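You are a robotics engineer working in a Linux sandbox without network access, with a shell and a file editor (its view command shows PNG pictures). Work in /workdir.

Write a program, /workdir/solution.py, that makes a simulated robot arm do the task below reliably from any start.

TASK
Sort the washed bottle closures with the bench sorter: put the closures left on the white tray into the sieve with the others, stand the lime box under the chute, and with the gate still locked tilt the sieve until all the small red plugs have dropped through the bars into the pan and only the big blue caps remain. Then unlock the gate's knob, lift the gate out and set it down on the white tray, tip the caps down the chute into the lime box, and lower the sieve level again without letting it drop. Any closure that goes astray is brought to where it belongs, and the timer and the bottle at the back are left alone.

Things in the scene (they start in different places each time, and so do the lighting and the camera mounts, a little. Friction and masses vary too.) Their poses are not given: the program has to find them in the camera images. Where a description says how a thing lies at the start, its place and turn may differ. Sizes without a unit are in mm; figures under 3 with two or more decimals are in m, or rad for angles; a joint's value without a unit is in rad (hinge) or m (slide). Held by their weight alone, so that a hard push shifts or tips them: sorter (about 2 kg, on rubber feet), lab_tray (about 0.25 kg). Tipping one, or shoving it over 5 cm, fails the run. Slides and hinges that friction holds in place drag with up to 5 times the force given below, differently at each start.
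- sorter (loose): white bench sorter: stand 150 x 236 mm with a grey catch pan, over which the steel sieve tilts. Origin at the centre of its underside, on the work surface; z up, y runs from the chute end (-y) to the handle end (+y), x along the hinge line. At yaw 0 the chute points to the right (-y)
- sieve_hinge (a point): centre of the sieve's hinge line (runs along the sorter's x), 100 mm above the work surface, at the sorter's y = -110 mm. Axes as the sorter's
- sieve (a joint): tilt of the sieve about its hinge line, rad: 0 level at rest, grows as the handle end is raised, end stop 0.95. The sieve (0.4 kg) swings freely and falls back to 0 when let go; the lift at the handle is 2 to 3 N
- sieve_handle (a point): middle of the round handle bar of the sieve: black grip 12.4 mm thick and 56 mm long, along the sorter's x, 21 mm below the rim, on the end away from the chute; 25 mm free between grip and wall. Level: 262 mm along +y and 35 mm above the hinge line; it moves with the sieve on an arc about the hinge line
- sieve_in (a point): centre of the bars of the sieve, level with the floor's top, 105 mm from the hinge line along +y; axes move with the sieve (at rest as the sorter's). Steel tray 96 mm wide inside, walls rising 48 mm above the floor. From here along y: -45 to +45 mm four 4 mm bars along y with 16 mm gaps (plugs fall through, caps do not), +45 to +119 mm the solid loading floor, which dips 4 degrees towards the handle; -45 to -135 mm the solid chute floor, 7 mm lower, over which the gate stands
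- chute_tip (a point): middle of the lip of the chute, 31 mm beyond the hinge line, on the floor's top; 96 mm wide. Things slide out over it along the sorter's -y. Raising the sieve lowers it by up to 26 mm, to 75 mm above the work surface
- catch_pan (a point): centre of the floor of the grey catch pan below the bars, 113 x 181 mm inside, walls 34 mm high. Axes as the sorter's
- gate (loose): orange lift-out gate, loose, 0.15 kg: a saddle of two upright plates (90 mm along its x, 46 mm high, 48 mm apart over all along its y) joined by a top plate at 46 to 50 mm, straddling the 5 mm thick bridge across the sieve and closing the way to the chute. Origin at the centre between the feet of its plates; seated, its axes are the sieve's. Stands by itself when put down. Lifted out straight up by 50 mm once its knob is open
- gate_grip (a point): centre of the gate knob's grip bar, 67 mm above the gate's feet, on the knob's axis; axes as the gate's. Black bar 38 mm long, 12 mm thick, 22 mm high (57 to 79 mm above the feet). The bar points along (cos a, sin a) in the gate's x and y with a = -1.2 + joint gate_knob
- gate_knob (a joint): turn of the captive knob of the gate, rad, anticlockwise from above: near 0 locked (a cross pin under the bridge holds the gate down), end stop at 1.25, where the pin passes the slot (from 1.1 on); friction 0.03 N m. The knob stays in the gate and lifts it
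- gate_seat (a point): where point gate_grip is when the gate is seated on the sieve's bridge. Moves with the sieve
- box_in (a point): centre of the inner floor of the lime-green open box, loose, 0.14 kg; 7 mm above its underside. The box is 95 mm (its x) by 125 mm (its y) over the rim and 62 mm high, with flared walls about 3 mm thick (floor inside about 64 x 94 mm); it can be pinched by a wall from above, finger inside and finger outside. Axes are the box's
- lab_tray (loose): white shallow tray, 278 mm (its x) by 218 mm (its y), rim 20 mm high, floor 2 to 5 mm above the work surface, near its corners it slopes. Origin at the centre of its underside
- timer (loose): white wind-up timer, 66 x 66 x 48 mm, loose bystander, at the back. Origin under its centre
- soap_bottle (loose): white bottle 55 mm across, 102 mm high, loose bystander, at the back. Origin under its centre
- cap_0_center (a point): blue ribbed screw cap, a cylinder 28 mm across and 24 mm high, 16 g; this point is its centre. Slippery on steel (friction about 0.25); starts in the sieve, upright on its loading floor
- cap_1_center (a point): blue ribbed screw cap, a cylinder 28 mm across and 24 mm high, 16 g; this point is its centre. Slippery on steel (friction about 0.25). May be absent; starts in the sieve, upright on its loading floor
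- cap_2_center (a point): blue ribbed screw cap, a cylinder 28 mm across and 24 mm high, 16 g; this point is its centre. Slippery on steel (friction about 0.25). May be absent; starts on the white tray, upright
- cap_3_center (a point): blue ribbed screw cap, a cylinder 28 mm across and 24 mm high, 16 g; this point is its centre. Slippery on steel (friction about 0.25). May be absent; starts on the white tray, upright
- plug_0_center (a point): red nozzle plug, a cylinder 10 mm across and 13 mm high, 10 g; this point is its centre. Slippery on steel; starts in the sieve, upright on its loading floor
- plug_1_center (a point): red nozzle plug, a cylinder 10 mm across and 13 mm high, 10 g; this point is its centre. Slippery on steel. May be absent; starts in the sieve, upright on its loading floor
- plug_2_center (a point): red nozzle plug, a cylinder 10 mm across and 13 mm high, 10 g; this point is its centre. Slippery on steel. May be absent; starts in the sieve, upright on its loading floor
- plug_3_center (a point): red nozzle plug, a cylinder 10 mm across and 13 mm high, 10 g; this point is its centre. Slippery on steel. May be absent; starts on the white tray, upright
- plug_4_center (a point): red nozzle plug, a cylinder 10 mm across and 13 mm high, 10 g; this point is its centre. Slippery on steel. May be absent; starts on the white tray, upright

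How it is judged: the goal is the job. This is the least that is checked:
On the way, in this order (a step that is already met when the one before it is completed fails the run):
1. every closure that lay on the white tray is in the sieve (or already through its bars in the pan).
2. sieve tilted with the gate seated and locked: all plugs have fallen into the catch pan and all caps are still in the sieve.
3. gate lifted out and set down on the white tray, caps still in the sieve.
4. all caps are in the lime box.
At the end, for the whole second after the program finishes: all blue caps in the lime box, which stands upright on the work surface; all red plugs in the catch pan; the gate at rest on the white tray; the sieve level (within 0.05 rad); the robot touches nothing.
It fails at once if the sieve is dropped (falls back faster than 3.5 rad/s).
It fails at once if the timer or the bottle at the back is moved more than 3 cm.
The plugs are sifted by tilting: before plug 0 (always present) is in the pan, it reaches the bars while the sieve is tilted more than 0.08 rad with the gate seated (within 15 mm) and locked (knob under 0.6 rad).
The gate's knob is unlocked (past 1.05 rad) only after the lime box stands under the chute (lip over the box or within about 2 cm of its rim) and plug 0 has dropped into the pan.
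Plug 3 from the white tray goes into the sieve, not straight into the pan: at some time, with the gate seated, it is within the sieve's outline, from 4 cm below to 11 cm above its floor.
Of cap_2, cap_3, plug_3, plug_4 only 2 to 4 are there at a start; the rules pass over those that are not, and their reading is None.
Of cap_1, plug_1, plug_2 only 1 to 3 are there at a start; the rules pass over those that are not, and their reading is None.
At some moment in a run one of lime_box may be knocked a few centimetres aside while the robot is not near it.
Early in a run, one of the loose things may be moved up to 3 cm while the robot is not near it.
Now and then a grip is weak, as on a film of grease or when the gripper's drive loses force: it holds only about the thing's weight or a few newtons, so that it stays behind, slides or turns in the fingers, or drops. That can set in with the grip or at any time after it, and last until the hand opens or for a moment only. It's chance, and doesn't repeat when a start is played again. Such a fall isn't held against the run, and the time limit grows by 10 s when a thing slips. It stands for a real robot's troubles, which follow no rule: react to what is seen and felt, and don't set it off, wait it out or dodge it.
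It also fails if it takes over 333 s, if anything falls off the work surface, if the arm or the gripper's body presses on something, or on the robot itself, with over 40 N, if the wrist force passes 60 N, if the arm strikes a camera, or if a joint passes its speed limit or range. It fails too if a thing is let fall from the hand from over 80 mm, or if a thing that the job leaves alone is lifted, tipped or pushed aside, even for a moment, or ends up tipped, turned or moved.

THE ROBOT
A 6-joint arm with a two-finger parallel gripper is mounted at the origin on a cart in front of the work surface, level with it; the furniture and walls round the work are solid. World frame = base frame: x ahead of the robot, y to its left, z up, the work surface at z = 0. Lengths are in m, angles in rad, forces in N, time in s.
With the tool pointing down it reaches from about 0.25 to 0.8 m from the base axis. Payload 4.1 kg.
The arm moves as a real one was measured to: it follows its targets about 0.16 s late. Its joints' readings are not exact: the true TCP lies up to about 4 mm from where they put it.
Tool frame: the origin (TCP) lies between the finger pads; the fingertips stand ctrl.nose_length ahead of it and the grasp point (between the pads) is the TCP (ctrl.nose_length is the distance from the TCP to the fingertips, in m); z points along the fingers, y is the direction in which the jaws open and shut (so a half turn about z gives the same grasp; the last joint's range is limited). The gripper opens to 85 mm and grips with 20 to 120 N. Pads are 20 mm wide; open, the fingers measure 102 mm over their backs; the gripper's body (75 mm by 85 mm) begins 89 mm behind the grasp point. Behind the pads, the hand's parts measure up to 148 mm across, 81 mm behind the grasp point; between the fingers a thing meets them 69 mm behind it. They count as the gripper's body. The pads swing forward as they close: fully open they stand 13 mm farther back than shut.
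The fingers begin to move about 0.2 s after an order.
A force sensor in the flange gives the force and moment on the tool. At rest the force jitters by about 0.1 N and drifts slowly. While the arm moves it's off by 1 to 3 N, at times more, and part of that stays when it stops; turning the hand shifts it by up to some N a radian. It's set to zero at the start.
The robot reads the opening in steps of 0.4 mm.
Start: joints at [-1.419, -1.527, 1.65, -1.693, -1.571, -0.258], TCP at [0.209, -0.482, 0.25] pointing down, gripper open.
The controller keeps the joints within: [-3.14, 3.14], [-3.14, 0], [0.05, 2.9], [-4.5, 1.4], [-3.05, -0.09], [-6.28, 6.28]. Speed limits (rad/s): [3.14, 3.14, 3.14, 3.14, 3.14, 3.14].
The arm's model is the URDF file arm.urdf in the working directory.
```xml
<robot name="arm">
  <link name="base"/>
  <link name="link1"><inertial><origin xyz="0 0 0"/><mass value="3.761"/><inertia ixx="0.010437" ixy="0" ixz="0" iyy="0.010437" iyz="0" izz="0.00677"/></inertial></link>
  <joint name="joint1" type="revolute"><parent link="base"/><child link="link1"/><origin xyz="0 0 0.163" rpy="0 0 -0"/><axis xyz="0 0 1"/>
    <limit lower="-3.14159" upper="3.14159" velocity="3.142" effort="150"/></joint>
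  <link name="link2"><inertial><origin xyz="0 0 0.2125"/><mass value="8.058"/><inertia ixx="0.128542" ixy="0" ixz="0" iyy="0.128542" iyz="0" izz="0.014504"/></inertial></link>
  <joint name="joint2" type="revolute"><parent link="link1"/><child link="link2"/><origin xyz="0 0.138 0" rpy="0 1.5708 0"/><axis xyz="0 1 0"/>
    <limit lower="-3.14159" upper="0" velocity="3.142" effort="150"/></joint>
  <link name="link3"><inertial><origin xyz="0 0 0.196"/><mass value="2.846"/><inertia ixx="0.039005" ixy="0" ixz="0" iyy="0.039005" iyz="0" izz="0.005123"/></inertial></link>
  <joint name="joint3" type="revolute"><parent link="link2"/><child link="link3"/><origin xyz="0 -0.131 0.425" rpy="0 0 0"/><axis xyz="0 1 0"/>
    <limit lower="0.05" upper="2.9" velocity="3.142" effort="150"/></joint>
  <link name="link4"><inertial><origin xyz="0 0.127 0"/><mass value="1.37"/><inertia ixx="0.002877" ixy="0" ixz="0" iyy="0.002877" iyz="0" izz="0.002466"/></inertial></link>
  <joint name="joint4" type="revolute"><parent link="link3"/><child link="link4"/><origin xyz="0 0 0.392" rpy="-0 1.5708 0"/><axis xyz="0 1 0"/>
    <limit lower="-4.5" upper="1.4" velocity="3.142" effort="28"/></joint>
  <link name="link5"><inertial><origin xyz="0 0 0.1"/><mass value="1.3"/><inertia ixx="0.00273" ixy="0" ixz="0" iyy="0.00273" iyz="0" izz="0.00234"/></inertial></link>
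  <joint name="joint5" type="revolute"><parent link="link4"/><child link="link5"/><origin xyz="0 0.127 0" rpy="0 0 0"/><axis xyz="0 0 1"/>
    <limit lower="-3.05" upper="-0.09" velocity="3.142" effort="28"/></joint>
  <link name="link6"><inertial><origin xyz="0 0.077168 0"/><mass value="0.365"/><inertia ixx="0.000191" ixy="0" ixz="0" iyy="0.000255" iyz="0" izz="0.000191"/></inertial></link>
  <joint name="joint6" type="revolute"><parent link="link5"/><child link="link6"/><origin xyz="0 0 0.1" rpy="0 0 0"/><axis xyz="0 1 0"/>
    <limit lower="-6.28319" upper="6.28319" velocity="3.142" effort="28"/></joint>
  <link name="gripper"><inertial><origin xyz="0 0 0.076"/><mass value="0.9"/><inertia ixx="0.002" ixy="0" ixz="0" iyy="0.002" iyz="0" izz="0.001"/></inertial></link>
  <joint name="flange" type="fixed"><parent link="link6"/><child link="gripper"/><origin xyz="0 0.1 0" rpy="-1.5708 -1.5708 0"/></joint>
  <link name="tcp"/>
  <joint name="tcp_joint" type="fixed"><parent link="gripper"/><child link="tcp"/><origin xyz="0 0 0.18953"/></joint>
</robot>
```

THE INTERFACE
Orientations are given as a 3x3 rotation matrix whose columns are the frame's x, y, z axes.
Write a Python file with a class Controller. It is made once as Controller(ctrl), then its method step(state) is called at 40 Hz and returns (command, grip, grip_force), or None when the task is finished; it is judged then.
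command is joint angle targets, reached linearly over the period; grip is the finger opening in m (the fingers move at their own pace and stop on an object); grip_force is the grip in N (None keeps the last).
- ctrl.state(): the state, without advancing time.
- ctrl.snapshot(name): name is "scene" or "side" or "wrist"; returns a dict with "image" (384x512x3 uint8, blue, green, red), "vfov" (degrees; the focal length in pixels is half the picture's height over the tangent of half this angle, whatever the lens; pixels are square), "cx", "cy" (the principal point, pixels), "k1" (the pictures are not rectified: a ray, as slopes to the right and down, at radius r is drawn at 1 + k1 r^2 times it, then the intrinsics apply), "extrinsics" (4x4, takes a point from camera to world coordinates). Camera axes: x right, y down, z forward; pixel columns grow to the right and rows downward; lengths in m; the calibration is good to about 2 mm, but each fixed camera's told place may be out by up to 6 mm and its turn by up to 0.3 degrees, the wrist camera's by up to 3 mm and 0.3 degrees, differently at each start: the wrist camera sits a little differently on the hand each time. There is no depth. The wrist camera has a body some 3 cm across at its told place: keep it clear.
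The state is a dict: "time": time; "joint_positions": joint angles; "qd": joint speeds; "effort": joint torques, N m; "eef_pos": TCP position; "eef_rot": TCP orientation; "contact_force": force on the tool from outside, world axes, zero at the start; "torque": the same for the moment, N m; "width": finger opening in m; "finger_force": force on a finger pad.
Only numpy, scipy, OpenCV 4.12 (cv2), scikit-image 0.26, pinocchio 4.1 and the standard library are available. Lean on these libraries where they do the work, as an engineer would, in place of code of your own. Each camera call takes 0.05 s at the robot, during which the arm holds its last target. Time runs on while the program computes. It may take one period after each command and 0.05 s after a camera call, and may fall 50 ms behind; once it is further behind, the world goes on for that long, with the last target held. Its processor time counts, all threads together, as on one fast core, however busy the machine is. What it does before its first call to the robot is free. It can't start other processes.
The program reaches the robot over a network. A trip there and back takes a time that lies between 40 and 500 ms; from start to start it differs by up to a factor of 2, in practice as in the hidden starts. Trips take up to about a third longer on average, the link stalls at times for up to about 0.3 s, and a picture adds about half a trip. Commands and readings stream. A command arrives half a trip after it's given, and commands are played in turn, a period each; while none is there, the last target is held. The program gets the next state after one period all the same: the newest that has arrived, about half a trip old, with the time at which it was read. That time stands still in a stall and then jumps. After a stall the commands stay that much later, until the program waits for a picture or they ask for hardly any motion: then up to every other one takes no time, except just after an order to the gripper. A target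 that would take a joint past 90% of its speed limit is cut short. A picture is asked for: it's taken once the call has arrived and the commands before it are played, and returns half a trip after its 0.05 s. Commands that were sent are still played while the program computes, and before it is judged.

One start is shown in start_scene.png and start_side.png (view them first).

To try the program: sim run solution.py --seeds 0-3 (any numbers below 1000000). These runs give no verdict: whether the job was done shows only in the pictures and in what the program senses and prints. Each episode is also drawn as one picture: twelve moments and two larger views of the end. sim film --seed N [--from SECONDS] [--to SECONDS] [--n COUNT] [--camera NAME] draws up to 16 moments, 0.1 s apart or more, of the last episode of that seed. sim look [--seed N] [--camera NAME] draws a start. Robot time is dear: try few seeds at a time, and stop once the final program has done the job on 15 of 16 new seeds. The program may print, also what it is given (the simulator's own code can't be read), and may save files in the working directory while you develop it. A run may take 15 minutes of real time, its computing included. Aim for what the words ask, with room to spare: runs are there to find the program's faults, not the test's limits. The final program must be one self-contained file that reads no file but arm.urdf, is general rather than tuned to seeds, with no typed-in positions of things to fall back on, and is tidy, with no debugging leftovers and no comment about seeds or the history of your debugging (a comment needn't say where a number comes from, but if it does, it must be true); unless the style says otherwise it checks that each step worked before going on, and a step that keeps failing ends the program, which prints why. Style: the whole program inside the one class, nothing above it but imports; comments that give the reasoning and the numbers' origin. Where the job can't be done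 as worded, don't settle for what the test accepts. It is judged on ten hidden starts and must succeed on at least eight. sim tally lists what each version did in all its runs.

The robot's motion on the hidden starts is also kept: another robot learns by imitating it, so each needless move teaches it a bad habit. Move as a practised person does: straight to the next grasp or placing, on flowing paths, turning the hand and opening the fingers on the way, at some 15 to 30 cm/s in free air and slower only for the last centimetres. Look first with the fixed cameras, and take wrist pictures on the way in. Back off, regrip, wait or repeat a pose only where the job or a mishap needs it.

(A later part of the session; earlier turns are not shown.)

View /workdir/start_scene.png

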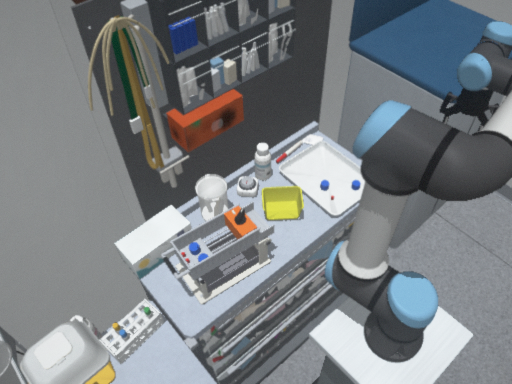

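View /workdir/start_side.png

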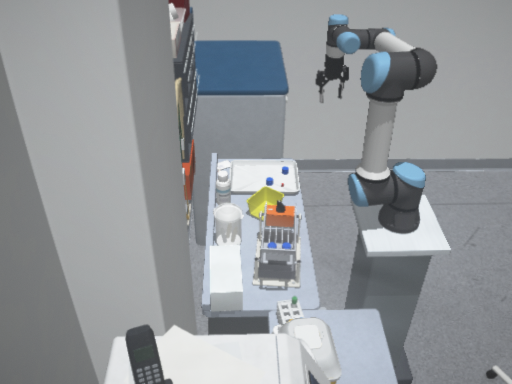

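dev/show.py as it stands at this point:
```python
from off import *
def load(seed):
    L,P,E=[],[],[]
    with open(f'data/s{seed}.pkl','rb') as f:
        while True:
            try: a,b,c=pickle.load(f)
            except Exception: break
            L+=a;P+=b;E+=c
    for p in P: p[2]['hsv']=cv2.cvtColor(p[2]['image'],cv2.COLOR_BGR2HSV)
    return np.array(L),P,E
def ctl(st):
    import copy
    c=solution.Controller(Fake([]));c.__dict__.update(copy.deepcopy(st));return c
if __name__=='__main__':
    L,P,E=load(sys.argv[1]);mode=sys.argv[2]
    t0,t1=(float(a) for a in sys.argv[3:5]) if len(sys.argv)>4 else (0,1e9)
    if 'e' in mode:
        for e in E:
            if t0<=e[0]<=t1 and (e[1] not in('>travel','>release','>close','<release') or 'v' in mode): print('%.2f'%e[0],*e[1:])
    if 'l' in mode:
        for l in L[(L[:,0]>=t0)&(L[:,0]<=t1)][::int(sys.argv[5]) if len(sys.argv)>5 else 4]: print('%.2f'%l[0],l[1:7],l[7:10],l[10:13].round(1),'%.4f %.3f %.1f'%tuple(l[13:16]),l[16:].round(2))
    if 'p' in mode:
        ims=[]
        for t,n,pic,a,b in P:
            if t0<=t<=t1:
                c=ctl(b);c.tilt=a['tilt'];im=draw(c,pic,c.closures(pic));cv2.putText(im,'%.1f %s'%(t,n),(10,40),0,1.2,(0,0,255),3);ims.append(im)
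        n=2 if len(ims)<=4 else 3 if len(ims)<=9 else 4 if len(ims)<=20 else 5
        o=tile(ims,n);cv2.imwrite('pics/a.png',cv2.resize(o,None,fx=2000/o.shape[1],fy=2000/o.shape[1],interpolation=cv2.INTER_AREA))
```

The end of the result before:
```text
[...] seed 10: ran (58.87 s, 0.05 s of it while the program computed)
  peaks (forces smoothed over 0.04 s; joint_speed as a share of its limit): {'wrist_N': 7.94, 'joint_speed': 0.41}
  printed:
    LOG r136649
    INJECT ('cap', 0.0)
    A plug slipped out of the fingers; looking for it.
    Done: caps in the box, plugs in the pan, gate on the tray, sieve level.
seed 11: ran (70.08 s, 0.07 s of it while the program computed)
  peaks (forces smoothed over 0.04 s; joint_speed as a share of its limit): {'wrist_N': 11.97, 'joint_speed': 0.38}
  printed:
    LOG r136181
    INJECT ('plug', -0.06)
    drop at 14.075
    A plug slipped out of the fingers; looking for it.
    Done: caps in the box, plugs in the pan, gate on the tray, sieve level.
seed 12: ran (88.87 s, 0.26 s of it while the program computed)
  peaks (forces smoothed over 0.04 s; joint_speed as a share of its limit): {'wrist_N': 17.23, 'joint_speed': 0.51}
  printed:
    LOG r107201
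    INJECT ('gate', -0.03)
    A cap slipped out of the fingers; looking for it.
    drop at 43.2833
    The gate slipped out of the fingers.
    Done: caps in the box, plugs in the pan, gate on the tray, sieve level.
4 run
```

```bash
cd /workdir; python dev/show.py 9 ep 0 12| cut -c1-150; cp pics/a.png pics/b.png; python dev/show.py 12 e | cut -c1-130 | grep -v -e '<travel True' -e '<descend True'; python dev/show.py 12 p 0 68; python dev/show.py 10 e 0 22 | cut -c1-130
```

View /workdir/pics/b.png

View /workdir/pics/a.png

```text
0.00 >pick_closure ({'kind': 'plug', 'on': 'tray', 'at': array([ 0.4027, -0.3219,  0.01  ])}, 0)
2.38 <travel True w=0.0301
2.38 <pick_closure None w=0.0301
2.38 >pick_closure ({'kind': 'cap', 'on': 'tray', 'at': array([ 0.4534, -0.3292,  0.0155])}, 1)
4.01 <travel True w=0.0481
4.01 <pick_closure None w=0.0481
4.01 >pick_closure ({'kind': 'plug', 'on': 'tray', 'at': array([ 0.3974, -0.3171,  0.01  ])}, 2)
5.58 <travel True w=0.0301
5.58 <pick_closure None w=0.0301
5.58 >pick_closure ({'kind': 'cap', 'on': 'tray', 'at': array([ 0.4528, -0.3288,  0.0155])}, 3)
7.16 <travel True w=0.0481
7.16 <pick_closure None w=0.0481
7.16 >pick_closure ({'kind': 'plug', 'on': 'tray', 'at': array([ 0.3975, -0.3171,  0.01  ])}, 4)
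8.77 <travel True w=0.0301
8.77 <pick_closure None w=0.0301
8.77 >pick_closure ({'kind': 'cap', 'on': 'tray', 'at': array([ 0.4528, -0.3289,  0.0155])}, 5)
10.30 <travel True w=0.0477
10.30 <pick_closure None w=0.0477
10.30 >pick_closure ({'kind': 'plug', 'on': 'tray', 'at': array([ 0.3975, -0.3171,  0.01  ])}, 6)
11.96 <travel True w=0.0301
11.96 <pick_closure None w=0.0301
11.96 >pick_closure ({'kind': 'cap', 'on': 'tray', 'at': array([ 0.4528, -0.3289,  0.0155])}, 7)
0.00 >pick_closure ({'kind': 'cap', 'on': 'tray', 'at': array([ 0.4071, -0.334 ,  0.0155])}, 0)
2.32 >descend (array([ 0.4032, -0.3297,  0.0281,  0.    ,  0.    , -0.2618]),)
4.03 <close True w=0.0262
4.03 <pick_closure 0.02458934256055363 w=0.0262
4.03 >put_in_sieve ('cap', np.float64(0.02458934256055363))
4.67 <travel False w=0.0059
4.67 <put_in_sieve False w=0.0059
4.67 >search_for_strays ()
5.17 <search_for_strays None w=0.0133
5.17 >pick_closure ({'kind': 'cap', 'on': 'tray', 'at': array([ 0.4021, -0.3289,  0.0155])}, 1)
6.05 >descend (array([ 0.4028, -0.3292,  0.0281,  0.    ,  0.    , -0.2618]),)
7.67 <close True w=0.0262
7.67 <pick_closure 0.02458934256055363 w=0.0262
7.67 >put_in_sieve ('cap', np.float64(0.02458934256055363))
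10.06 cap_hang 0.0247
10.06 >descend (array([ 0.4825,  0.1204,  0.1356,  0.    ,  0.    , -0.1517]),)
11.82 <put_in_sieve True w=0.0309
11.82 >pick_closure ({'kind': 'plug', 'on': 'tray', 'at': array([ 0.4784, -0.245 ,  0.01  ])}, 1)
14.03 >descend (array([ 0.4773, -0.2434,  0.0238,  0.    ,  0.    , -0.2618]),)
15.62 <close True w=0.0070
15.62 <pick_closure 0.02032006920415225 w=0.0070
15.62 >put_in_sieve ('plug', np.float64(0.02032006920415225))
17.79 >descend (array([ 0.4877,  0.2086,  0.1275,  0.    ,  0.    , -1.7208]),)
20.53 <put_in_sieve True w=0.0121
20.53 >place_box ()
22.91 >descend (array([ 0.4524, -0.1089,  0.0543,  0.2189, -0.0219, -0.0997]),)
24.70 <close True w=0.0027
24.70 >carry_box (array([ 0.4524, -0.1089,  0.0543,  0.2189, -0.0219, -0.0997]), np.float64(-0.09965816743433231))
25.64 <carry_box None w=0.0027
26.05 >check_box ()
26.97 <check_box None w=0.0301
26.97 <place_box None w=0.0301
26.97 >sift ()
26.97 >take_handle ()
29.07 >descend (array([ 0.4817,  0.2726,  0.1403, -0.4944,  0.0747, -0.15  ]),)
30.82 <close True w=0.0098
30.82 <take_handle (array([ 0.4817,  0.2726,  0.1403, -0.4944,  0.0747, -0.15  ]), {'image': array([[[235, 237, 237],
        [236, 237, 238],
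        [236, 237, 238],
        ...,
        [ 71,  69,  69],
        [ 68,  68,  68],
        [ 70,  67,  70]],

       [[235, 237, 237],
        [236, 238, 238],
        [236, 237, 237],
        ...,
        [ 87,  86,  86],
        [ 67,  67,  66],
        [ 67,  66,  68]],

       [[236, 237, 237],
        [236, 237, 237],
        [235, 237, 236],
        ...,
        [106, 107, 107],
        [ 87,  86,  87],
        [ 68,  69,  69]],

       ...,

       [[208, 191, 184],
        [205, 192, 182],
        [206, 190, 182],
        ...,
        [ 88,  88,  89],
        [ 87,  87,  86],
        [ 88,  89,  89]],

       [[206, 190, 181],
        [208, 192, 183],
        [208, 191, 183],
        ...,
        [ 87,  85,  86],
        [ 87,  86,  86],
        [ 86,  85,  87]],

       [[207, 191, 184],
        [207, 191, 183],
        [208, 191, 184],
        ...,
        [ 86,  87,  87],
        [ 84,  85,  87],
        [ 84,  85,  84]]], shape=(384, 512, 3), dtype=uint8), 'hsv': array([[[ 30,   2, 237],
        [ 15,   2, 238],
        [ 15,   2, 238],
        ...,
        [120,   7,  71],
        [  0,   0,  68],
        [150,  11,  70]],

       [[ 30,   2, 237],
        [ 30,   2, 238],
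        [ 30,   1, 237],
        ...,
        [120,   3,  87],
        [ 90,   4,  67],
        [165,   8,  68]],

       [[ 30,   1, 237],
        [ 30,   1, 237],
        [ 45,   2, 237],
        ...,
        [ 30,   2, 107],
        [150,   3,  87],
        [ 30,   4,  69]],

       ...,

       [[111,  29, 208],
        [107,  29, 205],
        [110,  30, 206],
        ...,
        [  0,   3,  89],
        [ 90,   3,  87],
        [ 30,   3,  89]],

       [[109,  31, 206],
        [109,  31, 208],
        [110,  31, 208],
        ...,
        [135,   6,  87],
        [120,   3,  87],
        [165,   6,  87]],

       [[111,  28, 207],
        [110,  30, 207],
        [111,  29, 208],
        ...,
        [ 30,   3,  87],
        [ 10,   9,  87],
        [ 60,   3,  85]]], shape=(384, 512, 3), dtype=uint8), 'f': np.float64(317.9240883110519), 'centre': array([255.6912, 193.9
       [-0.8688,  0.2735, -0.4128],
       [ 0.4773,  0.2407, -0.8451]]), 'at': array([0.581 , 0.3641, 0.3411]), 'wrist': True, 'hand': array([0.4889, 0.2976, 0.1931]
30.82 >swing (array([ 0.4817,  0.2726,  0.1403, -0.4944,  0.0747, -0.15  ]), [(0.16, 0.45), (0.42, 0.2), (0.55, 0.3)])
33.05 <swing True w=0.0098
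33.35 >swing (array([ 0.4817,  0.2726,  0.1403, -0.4944,  0.0747, -0.15  ]), [(0.07, 0.5), (0.004, 0.15)])
35.19 <swing True w=0.0098
35.60 >check_sieve (0.13,)
36.88 <check_sieve [{'kind': 'cap', 'on': 'bars', 'at': array([0.4833, 0.1152, 0.12  ])}, {'kind': 'cap', 'on': 'bars', 'at': arra
36.88 <sift None w=0.0282
36.88 >remove_gate ()
36.88 >place_box ()
36.88 <place_box None w=0.0282
36.88 >unlock_and_lift ()
38.50 >descend (array([ 0.4542,  0.0541,  0.1867,  0.    ,  0.    , -1.272 ]),)
40.12 <close True w=0.0086
42.71 <unlock_and_lift None w=0.0086
42.71 >put_gate_on_tray ()
43.98 <travel False w=0.0023
44.42 <put_gate_on_tray None w=0.0059
44.42 >check_box ()
45.27 <check_box None w=0.0325
45.27 >pick_fallen_gate ()
49.42 >descend (array([ 0.4561, -0.0706,  0.0951, -0.0034, -0.0099,  1.2448]),)
51.02 <close False w=0.0016
51.46 <pick_fallen_gate None w=0.0086
51.46 >check_box ()
53.14 <check_box None w=0.0688
53.14 >pick_fallen_gate ()
57.10 >descend (array([ 0.4816, -0.0791,  0.095 , -0.0044, -0.0106,  1.1733]),)
58.73 <close False w=0.0012
59.17 <pick_fallen_gate None w=0.0121
59.17 >check_box ()
60.74 <check_box None w=0.0688
60.74 >pick_fallen_gate ()
64.48 >descend (array([ 0.5026, -0.0901,  0.0945, -0.0023,  0.001 , -0.401 ]),)
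65.72 <close True w=0.0446
66.47 <pick_fallen_gate None w=0.0446
66.47 >put_gate_on_tray ()
67.78 >descend (array([ 0.4819, -0.2899,  0.1025,  0.    ,  0.    , -0.05  ]),)
68.66 <put_gate_on_tray None w=0.0493
68.66 >check_box ()
70.03 <check_box None w=0.0684
70.03 <remove_gate None w=0.0684
70.03 >pour ()
70.03 >place_box ()
71.63 >descend (array([ 0.4766, -0.1183,  0.0543,  0.2037, -0.083 , -0.3869]),)
73.39 <close True w=0.0027
73.39 >carry_box (array([ 0.4766, -0.1183,  0.0543,  0.2037, -0.083 , -0.3869]), np.float64(-0.386881312102035))
74.50 <carry_box None w=0.0027
74.92 >check_box ()
75.85 <check_box None w=0.0301
75.85 <place_box None w=0.0301
75.85 >take_handle ()
78.41 >descend (array([ 0.4821,  0.2726,  0.1403, -0.4942,  0.0757, -0.1519]),)
80.03 <close True w=0.0098
80.03 <take_handle (array([ 0.4821,  0.2726,  0.1403, -0.4942,  0.0757, -0.1519]), {'image': array([[[236, 237, 237],
        [236, 237, 237],
        [236, 236, 238],
        ...,
        [162, 162, 164],
        [153, 153, 154],
        [116, 113, 111]],

       [[235, 237, 237],
        [236, 237, 236],
        [235, 237, 237],
        ...,
        [206, 208, 209],
        [174, 174, 173],
        [124, 116, 112]],

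       [[236, 237, 237],
        [235, 237, 237],
        [236, 237, 238],
        ...,
        [190, 190, 192],
        [176, 168, 164],
        [142, 127, 121]],

       ...,

       [[208, 192, 183],
        [206, 190, 180],
        [209, 192, 184],
        ...,
        [ 87,  88,  87],
        [ 87,  87,  88],
        [ 88,  89,  88]],

       [[209, 192, 184],
        [204, 190, 181],
        [208, 193, 183],
        ...,
        [ 85,  86,  86],
        [ 86,  86,  86],
        [ 85,  85,  84]],

       [[209, 193, 185],
        [208, 192, 184],
        [208, 192, 183],
        ...,
        [ 88,  87,  88],
        [ 87,  88,  87],
        [ 87,  88,  89]]], shape=(384, 512, 3), dtype=uint8), 'hsv': array([[[ 30,   1, 237],
        [ 30,   1, 237],
        [  0,   2, 238],
        ...,
        [  0,   3, 164],
        [  0,   2, 154],
        [108,  11, 116]],

       [[ 30,   2, 237],
        [ 60,   1, 237],
        [ 30,   2, 237],
        ...,
        [ 20,   4, 209],
        [ 90,   1, 174],
        [110,  25, 124]],

       [[ 30,   1, 237],
        [ 30,   2, 237],
        [ 15,   2, 238],
        ...,
        [  0,   3, 192],
        [110,  17, 176],
        [111,  38, 142]],

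       ...,

       [[109,  31, 208],
        [108,  32, 206],
        [110,  31, 209],
        ...,
        [ 60,   3,  88],
        [  0,   3,  88],
        [ 60,   3,  89]],

       [[110,  31, 209],
        [108,  29, 204],
        [108,  31, 208],
        ...,
        [ 30,   3,  86],
        [  0,   0,  86],
        [ 90,   3,  85]],

       [[110,  29, 209],
        [110,  29, 208],
        [109,  31, 208],
        ...,
        [150,   3,  88],
        [ 60,   3,  88],
        [ 15,   6,  89]]], shape=(384, 512, 3), dtype=uint8), 'f': np.float64(317.9240883110519), 'centre': array([255.6912, 193.9
       [-0.8742,  0.2724, -0.402 ],
       [ 0.4667,  0.2428, -0.8504]]), 'at': array([0.579 , 0.3525, 0.343 ]), 'wrist': True, 'hand': array([0.487 , 0.288 , 0.1941]
80.03 spill True 107 0.00031327811912510556
80.03 spill False 77 -0.0006653864345742181
80.03 >swing (array([ 0.4821,  0.2726,  0.1403, -0.4942,  0.0757, -0.1519]), [(0.16, 0.45), (0.42, 0.2), (0.55, 0.3)])
82.56 <swing True w=0.0098
82.87 >swing (array([ 0.4821,  0.2726,  0.1403, -0.4942,  0.0757, -0.1519]), [(0.07, 0.5), (0.004, 0.15)])
84.67 <swing True w=0.0098
85.13 >check_sieve (-0.01,)
86.85 <check_sieve [{'kind': 'cap', 'on': 'box', 'at': array([ 0.4492, -0.0527,  0.019 ])}, {'kind': 'cap', 'on': 'box', 'at': arr
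86.85 <pour None w=0.0282
0.00 >pick_closure ({'kind': 'plug', 'on': 'tray', 'at': array([ 0.3867, -0.351 ,  0.01  ])}, 0)
1.93 <travel True w=0.0301
1.93 >descend (array([ 0.3839, -0.3478,  0.0253,  0.    ,  0.    , -1.5708]),)
2.86 <descend True w=0.0301
3.46 <close True w=0.0070
3.46 <pick_closure 0.021820069204152248 w=0.0070
3.46 >put_in_sieve ('plug', np.float64(0.021820069204152248))
6.38 <travel True w=0.0070
6.38 >descend (array([ 0.4512,  0.2904,  0.129 ,  0.    ,  0.    , -1.6214]),)
8.81 <descend True w=0.0070
9.21 <put_in_sieve True w=0.0129
9.21 >pick_closure ({'kind': 'plug', 'on': 'tray', 'at': array([ 0.3906, -0.2457,  0.01  ])}, 0)
12.10 <travel True w=0.0301
12.10 >descend (array([ 0.3888, -0.2438,  0.0253,  0.    ,  0.    , -0.2618]),)
13.12 <descend True w=0.0301
13.83 <close True w=0.0070
13.83 <pick_closure 0.021820069204152248 w=0.0070
13.83 >put_in_sieve ('plug', np.float64(0.021820069204152248))
14.35 <travel False w=0.0000
14.35 <put_in_sieve False w=0.0000
14.35 >search_for_strays ()
14.83 <search_for_strays None w=0.0145
14.83 >pick_closure ({'kind': 'plug', 'on': 'tray', 'at': array([ 0.3885, -0.2432,  0.01  ])}, 1)
15.51 <travel True w=0.0790
15.51 >descend (array([ 0.3887, -0.2434,  0.0238,  0.    ,  0.    , -0.2618]),)
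16.33 <descend True w=0.0301
16.93 <close True w=0.0070
16.93 <pick_closure 0.02032006920415225 w=0.0070
16.93 >put_in_sieve ('plug', np.float64(0.02032006920415225))
19.30 <travel True w=0.0070
19.30 >descend (array([ 0.4465,  0.2743,  0.1517,  0.    ,  0.    , -0.051 ]),)
20.42 <descend True w=0.0070
20.77 <put_in_sieve True w=0.0109
20.77 >place_box ()
```

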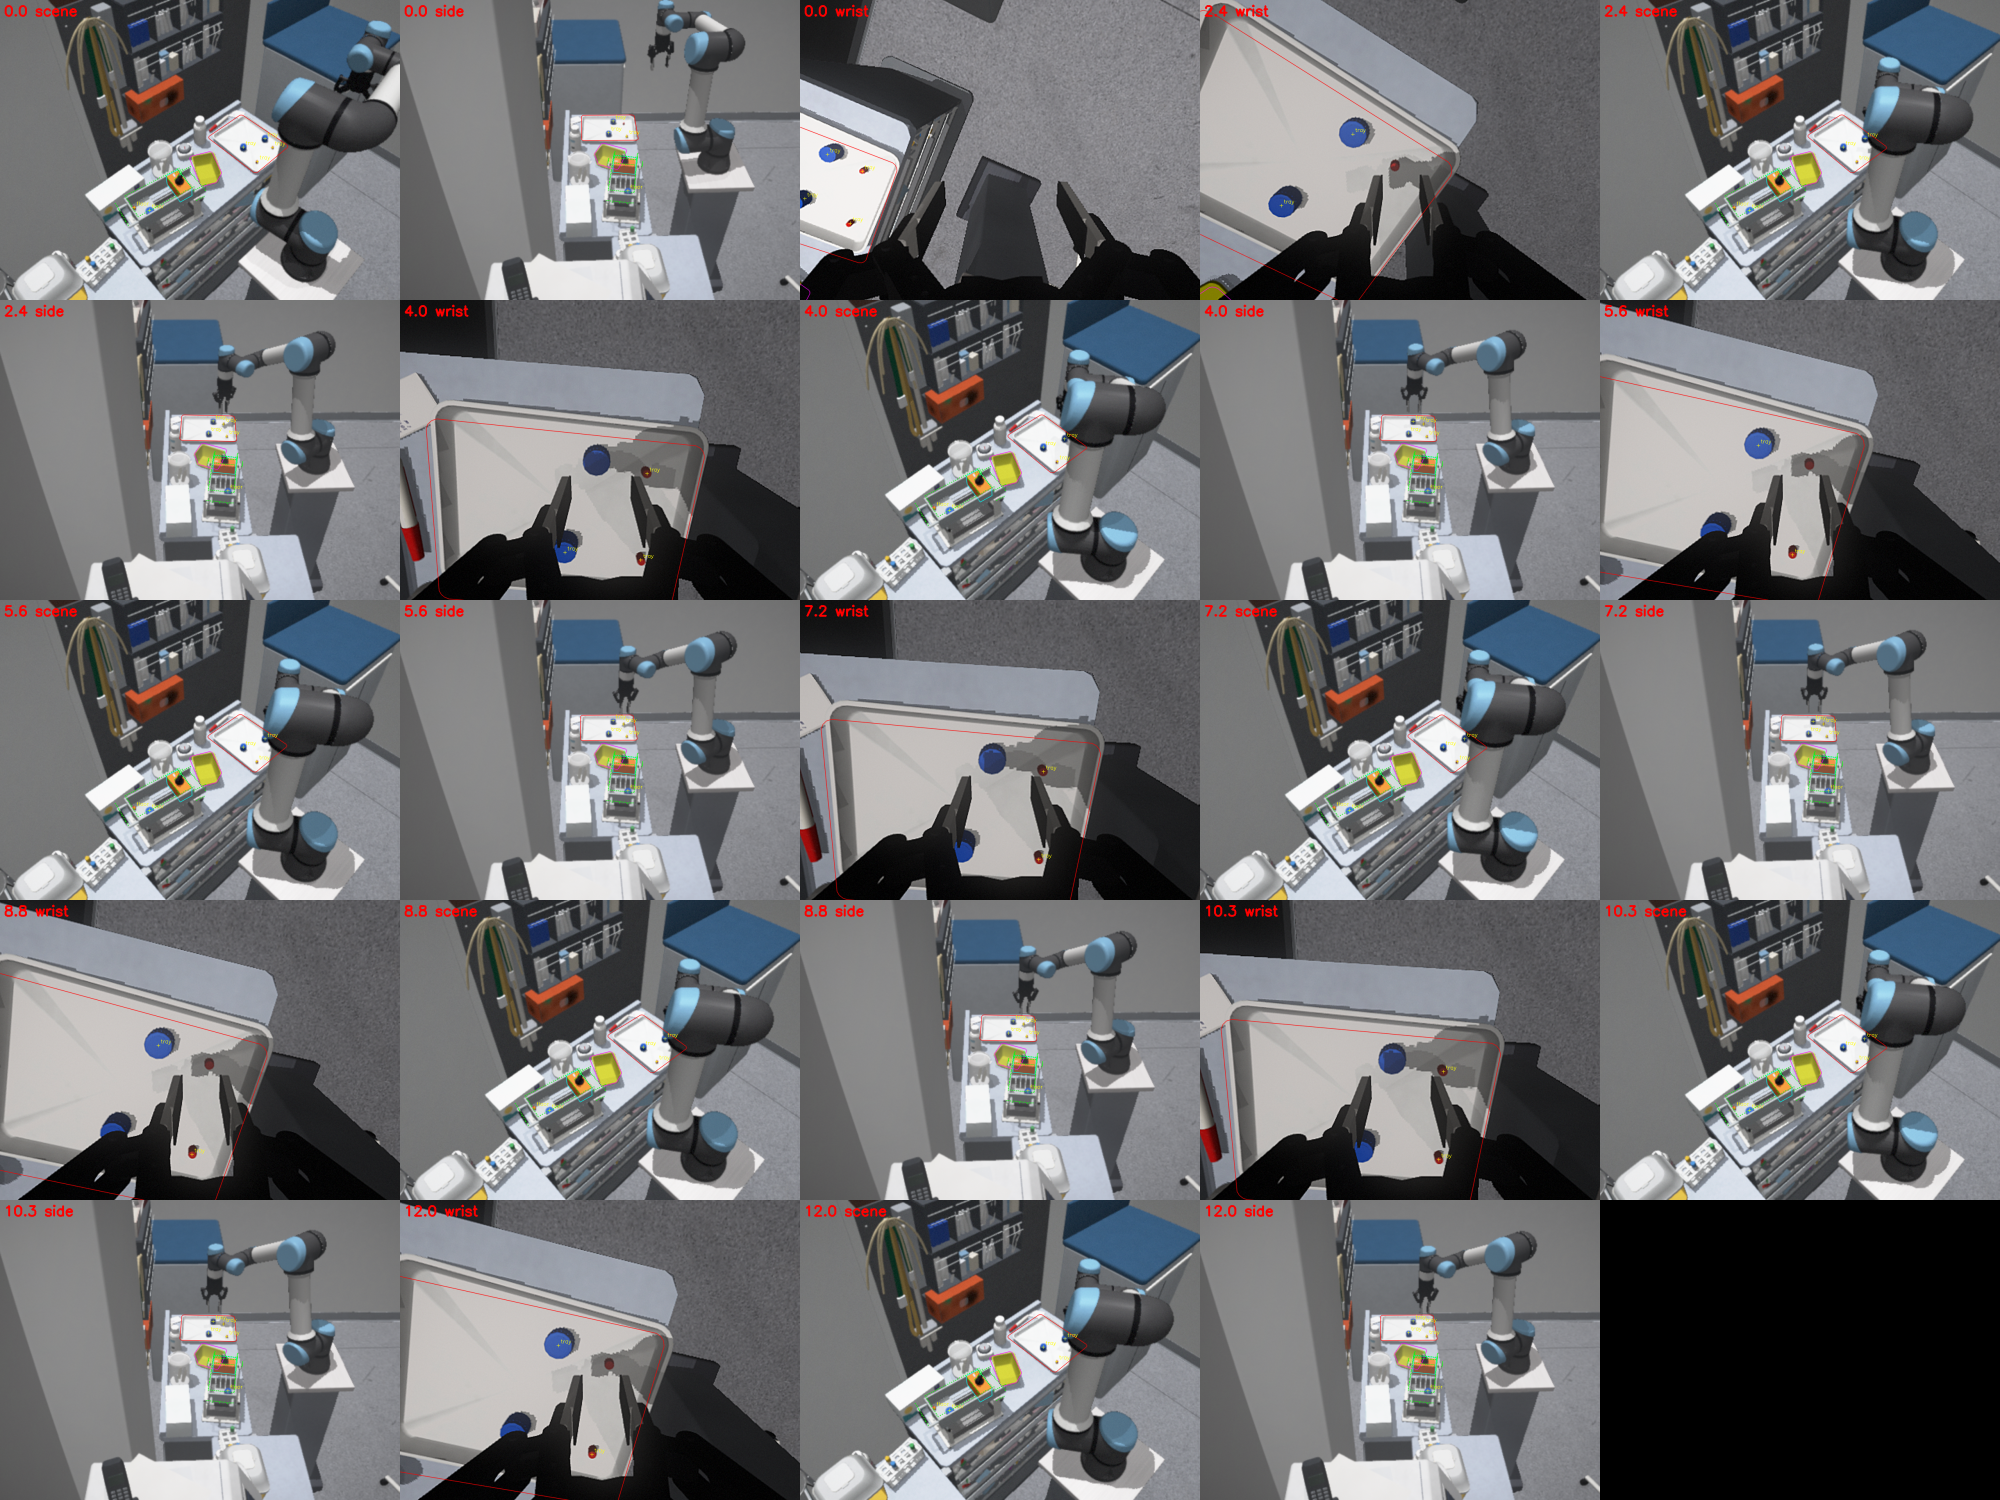

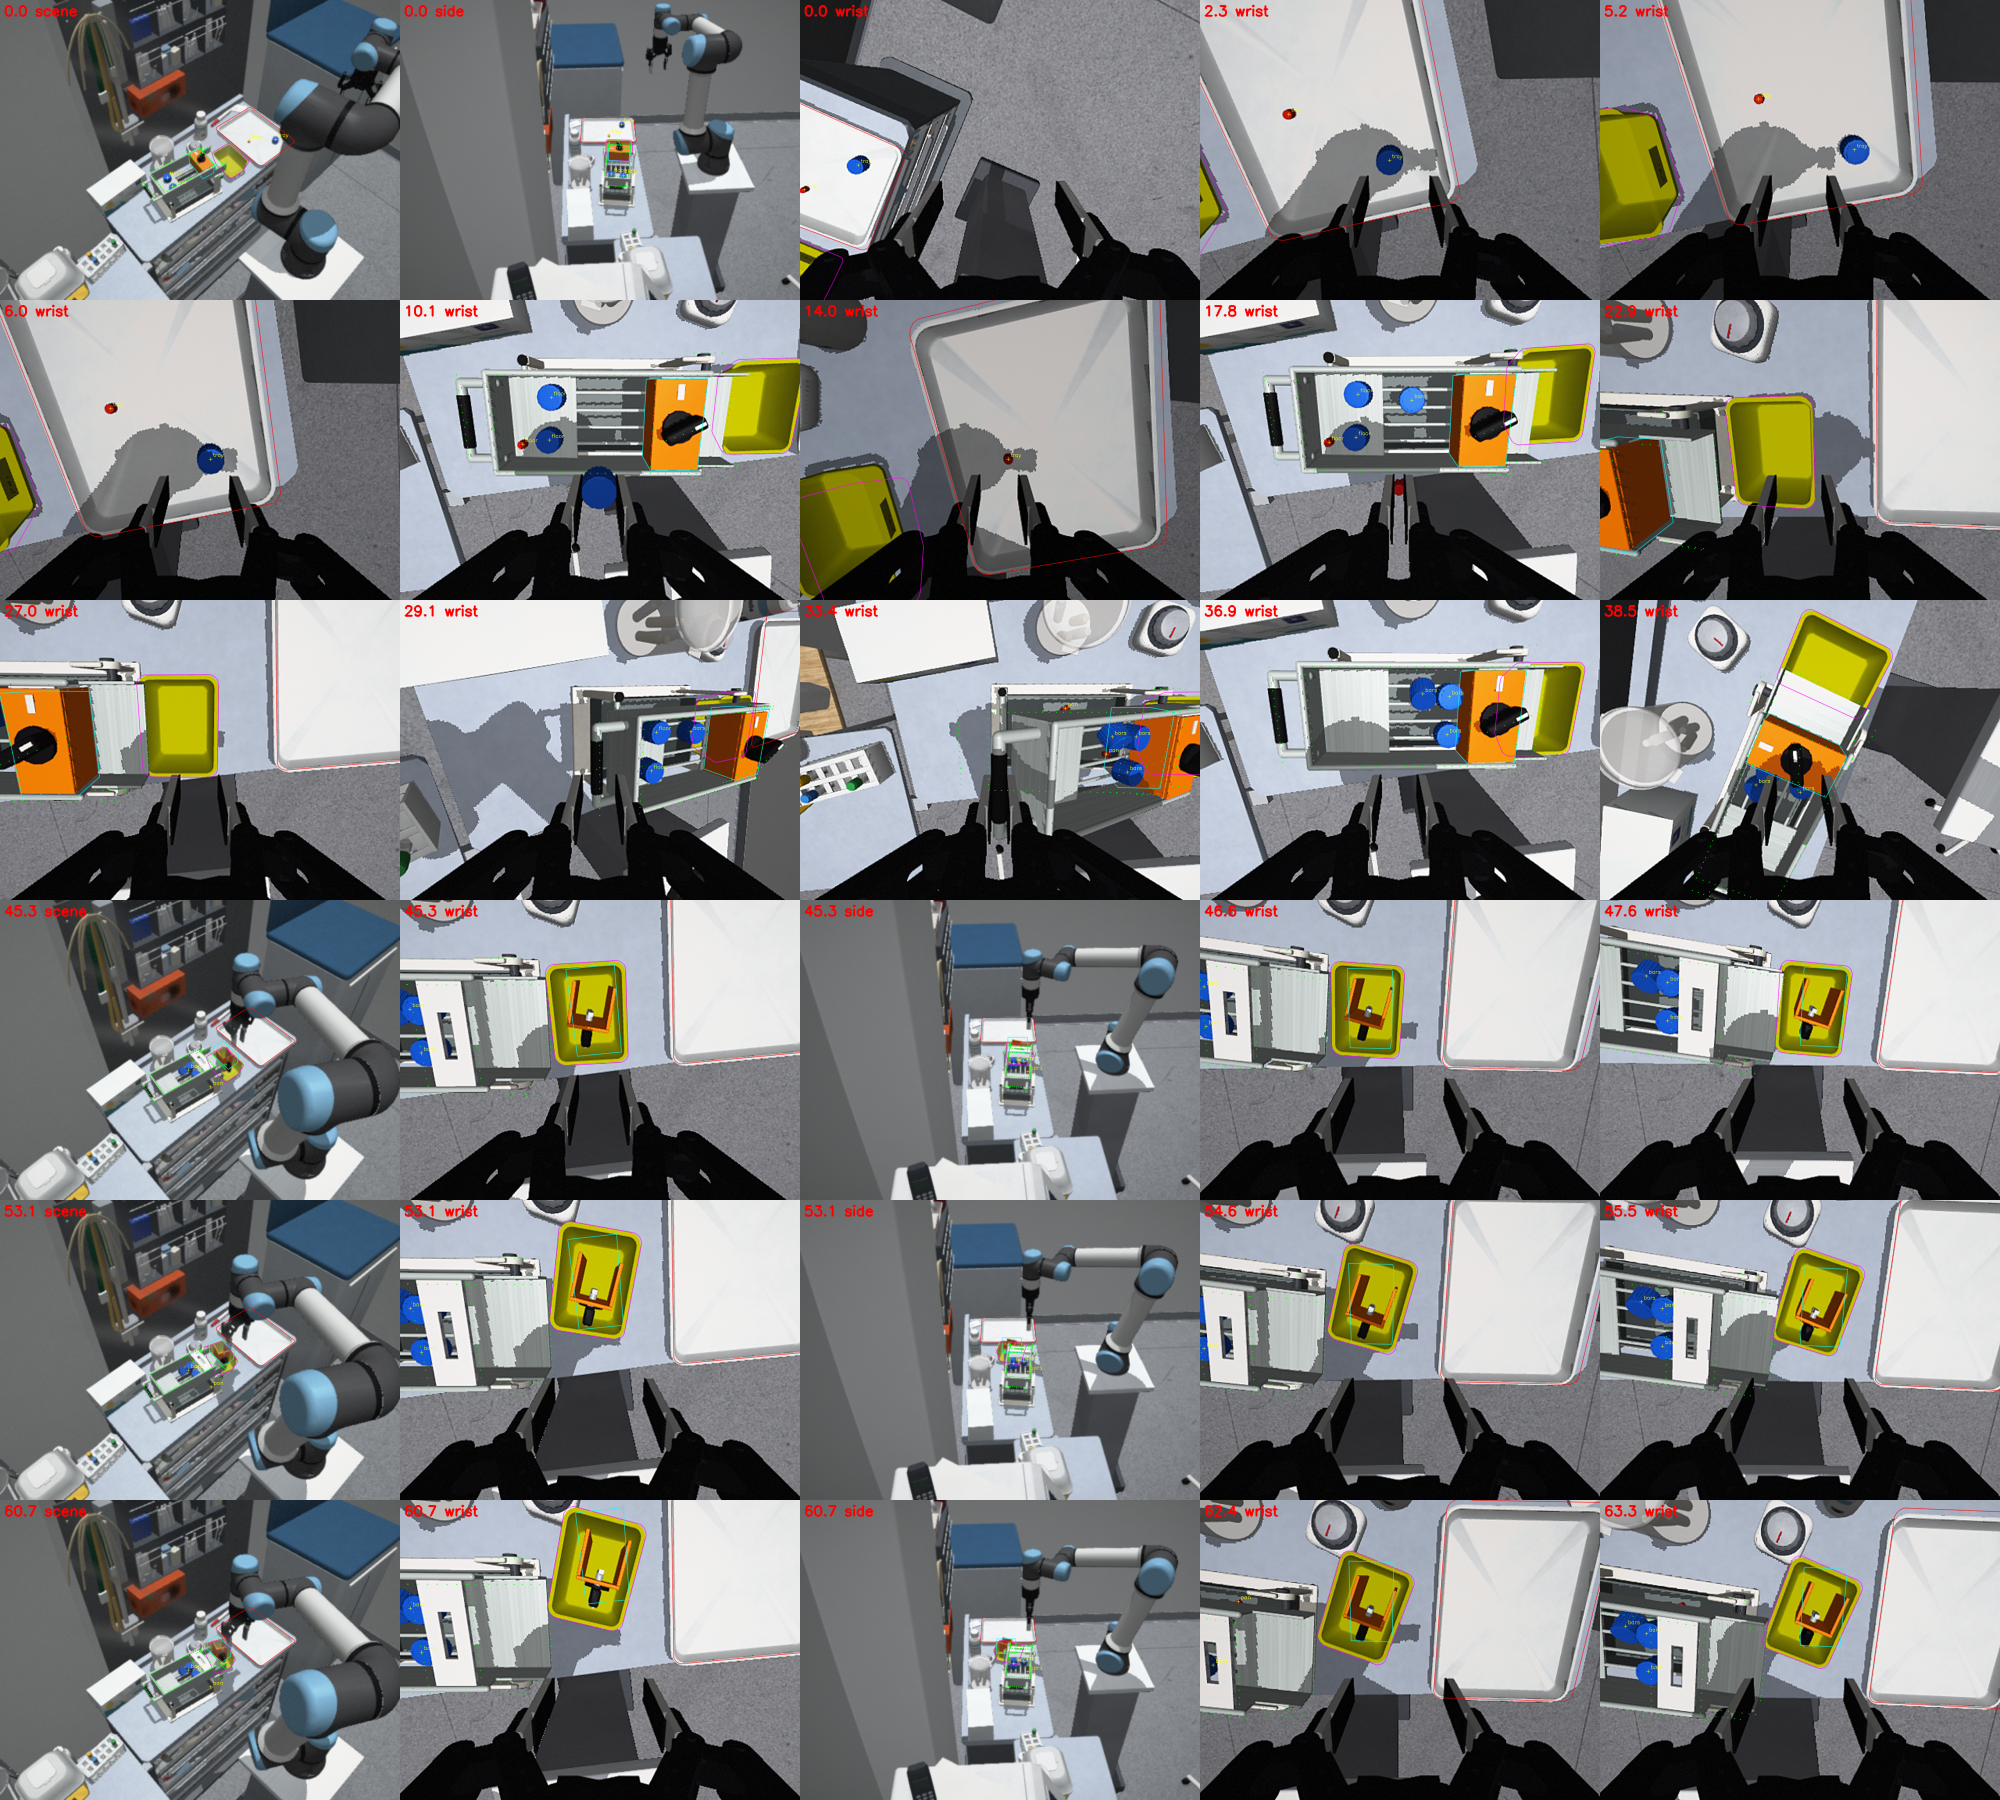

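```bash
cd /workdir; sed -i "s/str(r)+' w=/str(r)[:100].replace('\\\\n','')+' w=/" dev/tail.py; cat > dev/t10.py <<'E'
from show import *
L,P,E=load(9)
for t,n,pic,a,b in P[3:13]:
    if n=='wrist':
        c=ctl(b)
        for it in P[2][4]['to_fetch']:
            u,v=c.project(pic,it['at']).astype(int)
            if 8<u<500 and 8<v<230:
                w=pic['hsv'][v-14:v+15,u-14:u+15].reshape(-1,3).astype(float);ch=w[:,1]*w[:,2]/255;k=ch>.6*ch.max()
                print(t,it['kind'],np.percentile(w[k],[10,50],axis=0).ravel(),np.percentile(ch[k],[10,50]))
# background with cap hue
for seed in range(13):
    L,P,E=load(seed);S=[];R=[]
    for t,n,pic,a,b in P:
        if n=='wrist':
            h=pic['hsv'].astype(float);ch=h[...,1]*h[...,2]/255;im=pic['image'].astype(float)
            blue=(h[...,0]>=103)&(h[...,0]<=120)&(h[...,2]>35)
            strong=cv2.dilate((blue&(h[...,1]>135)).astype(np.uint8),np.ones((15,15)))>0
            m=blue&~strong;m=cv2.erode(m.astype(np.uint8),np.ones((3,3)))>0
            if m.sum()>500:S.append([np.percentile(h[...,1][m],99.5),np.percentile(ch[m],99.5)])
    print(seed,np.median(S,0),np.max(S,0))
E
python dev/t10.py
```

```text
2.3833 cap [111. 158. 158. 112. 161. 165.] [100.4706 104.7137]
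2.3833 plug [  0.  158.7 120.8   1.  168.5 149.5] [73.9957 99.4059]
4.0083 cap [112.  146.8 112.5 113.  161.5 129.5] [67.2275 80.4373]
4.0083 plug [  0.  147.4  79.2   1.  158.   87. ] [44.8251 54.    ]
5.575 cap [111. 159. 161. 112. 162. 170.] [104.7529 108.    ]
5.575 plug [  0.  127.   88.8   1.  135.   97. ] [44.0965 51.1137]
7.1583 cap [111.  156.4 136.8 112.  165.  150. ] [83.498 98.   ]
7.1583 plug [  0.  140.8  78.8   1.  155.   87. ] [42.9012 53.8353]
0 [41.     25.7333] [44.     26.6588]
1 [15.     10.1765] [18.     10.3633]
2 [32.     20.1922] [35.     20.4235]
3 [28.     19.6078] [32.     20.1412]
4 [31.5    21.8189] [35.  22.4]
5 [24.     14.1224] [27.     14.8392]
6 [37.5   25.214] [40.     25.8941]
7 [32.     20.8431] [36.     22.2275]
8 [30.     16.9412] [34.     17.2863]
9 [30.1375 19.1039] [32.     20.7684]
10 [19.     12.3157] [21.     13.1137]
11 [28.     19.2157] [33.     19.7847]
12 [43.     28.2353] [49.     29.1638]
```

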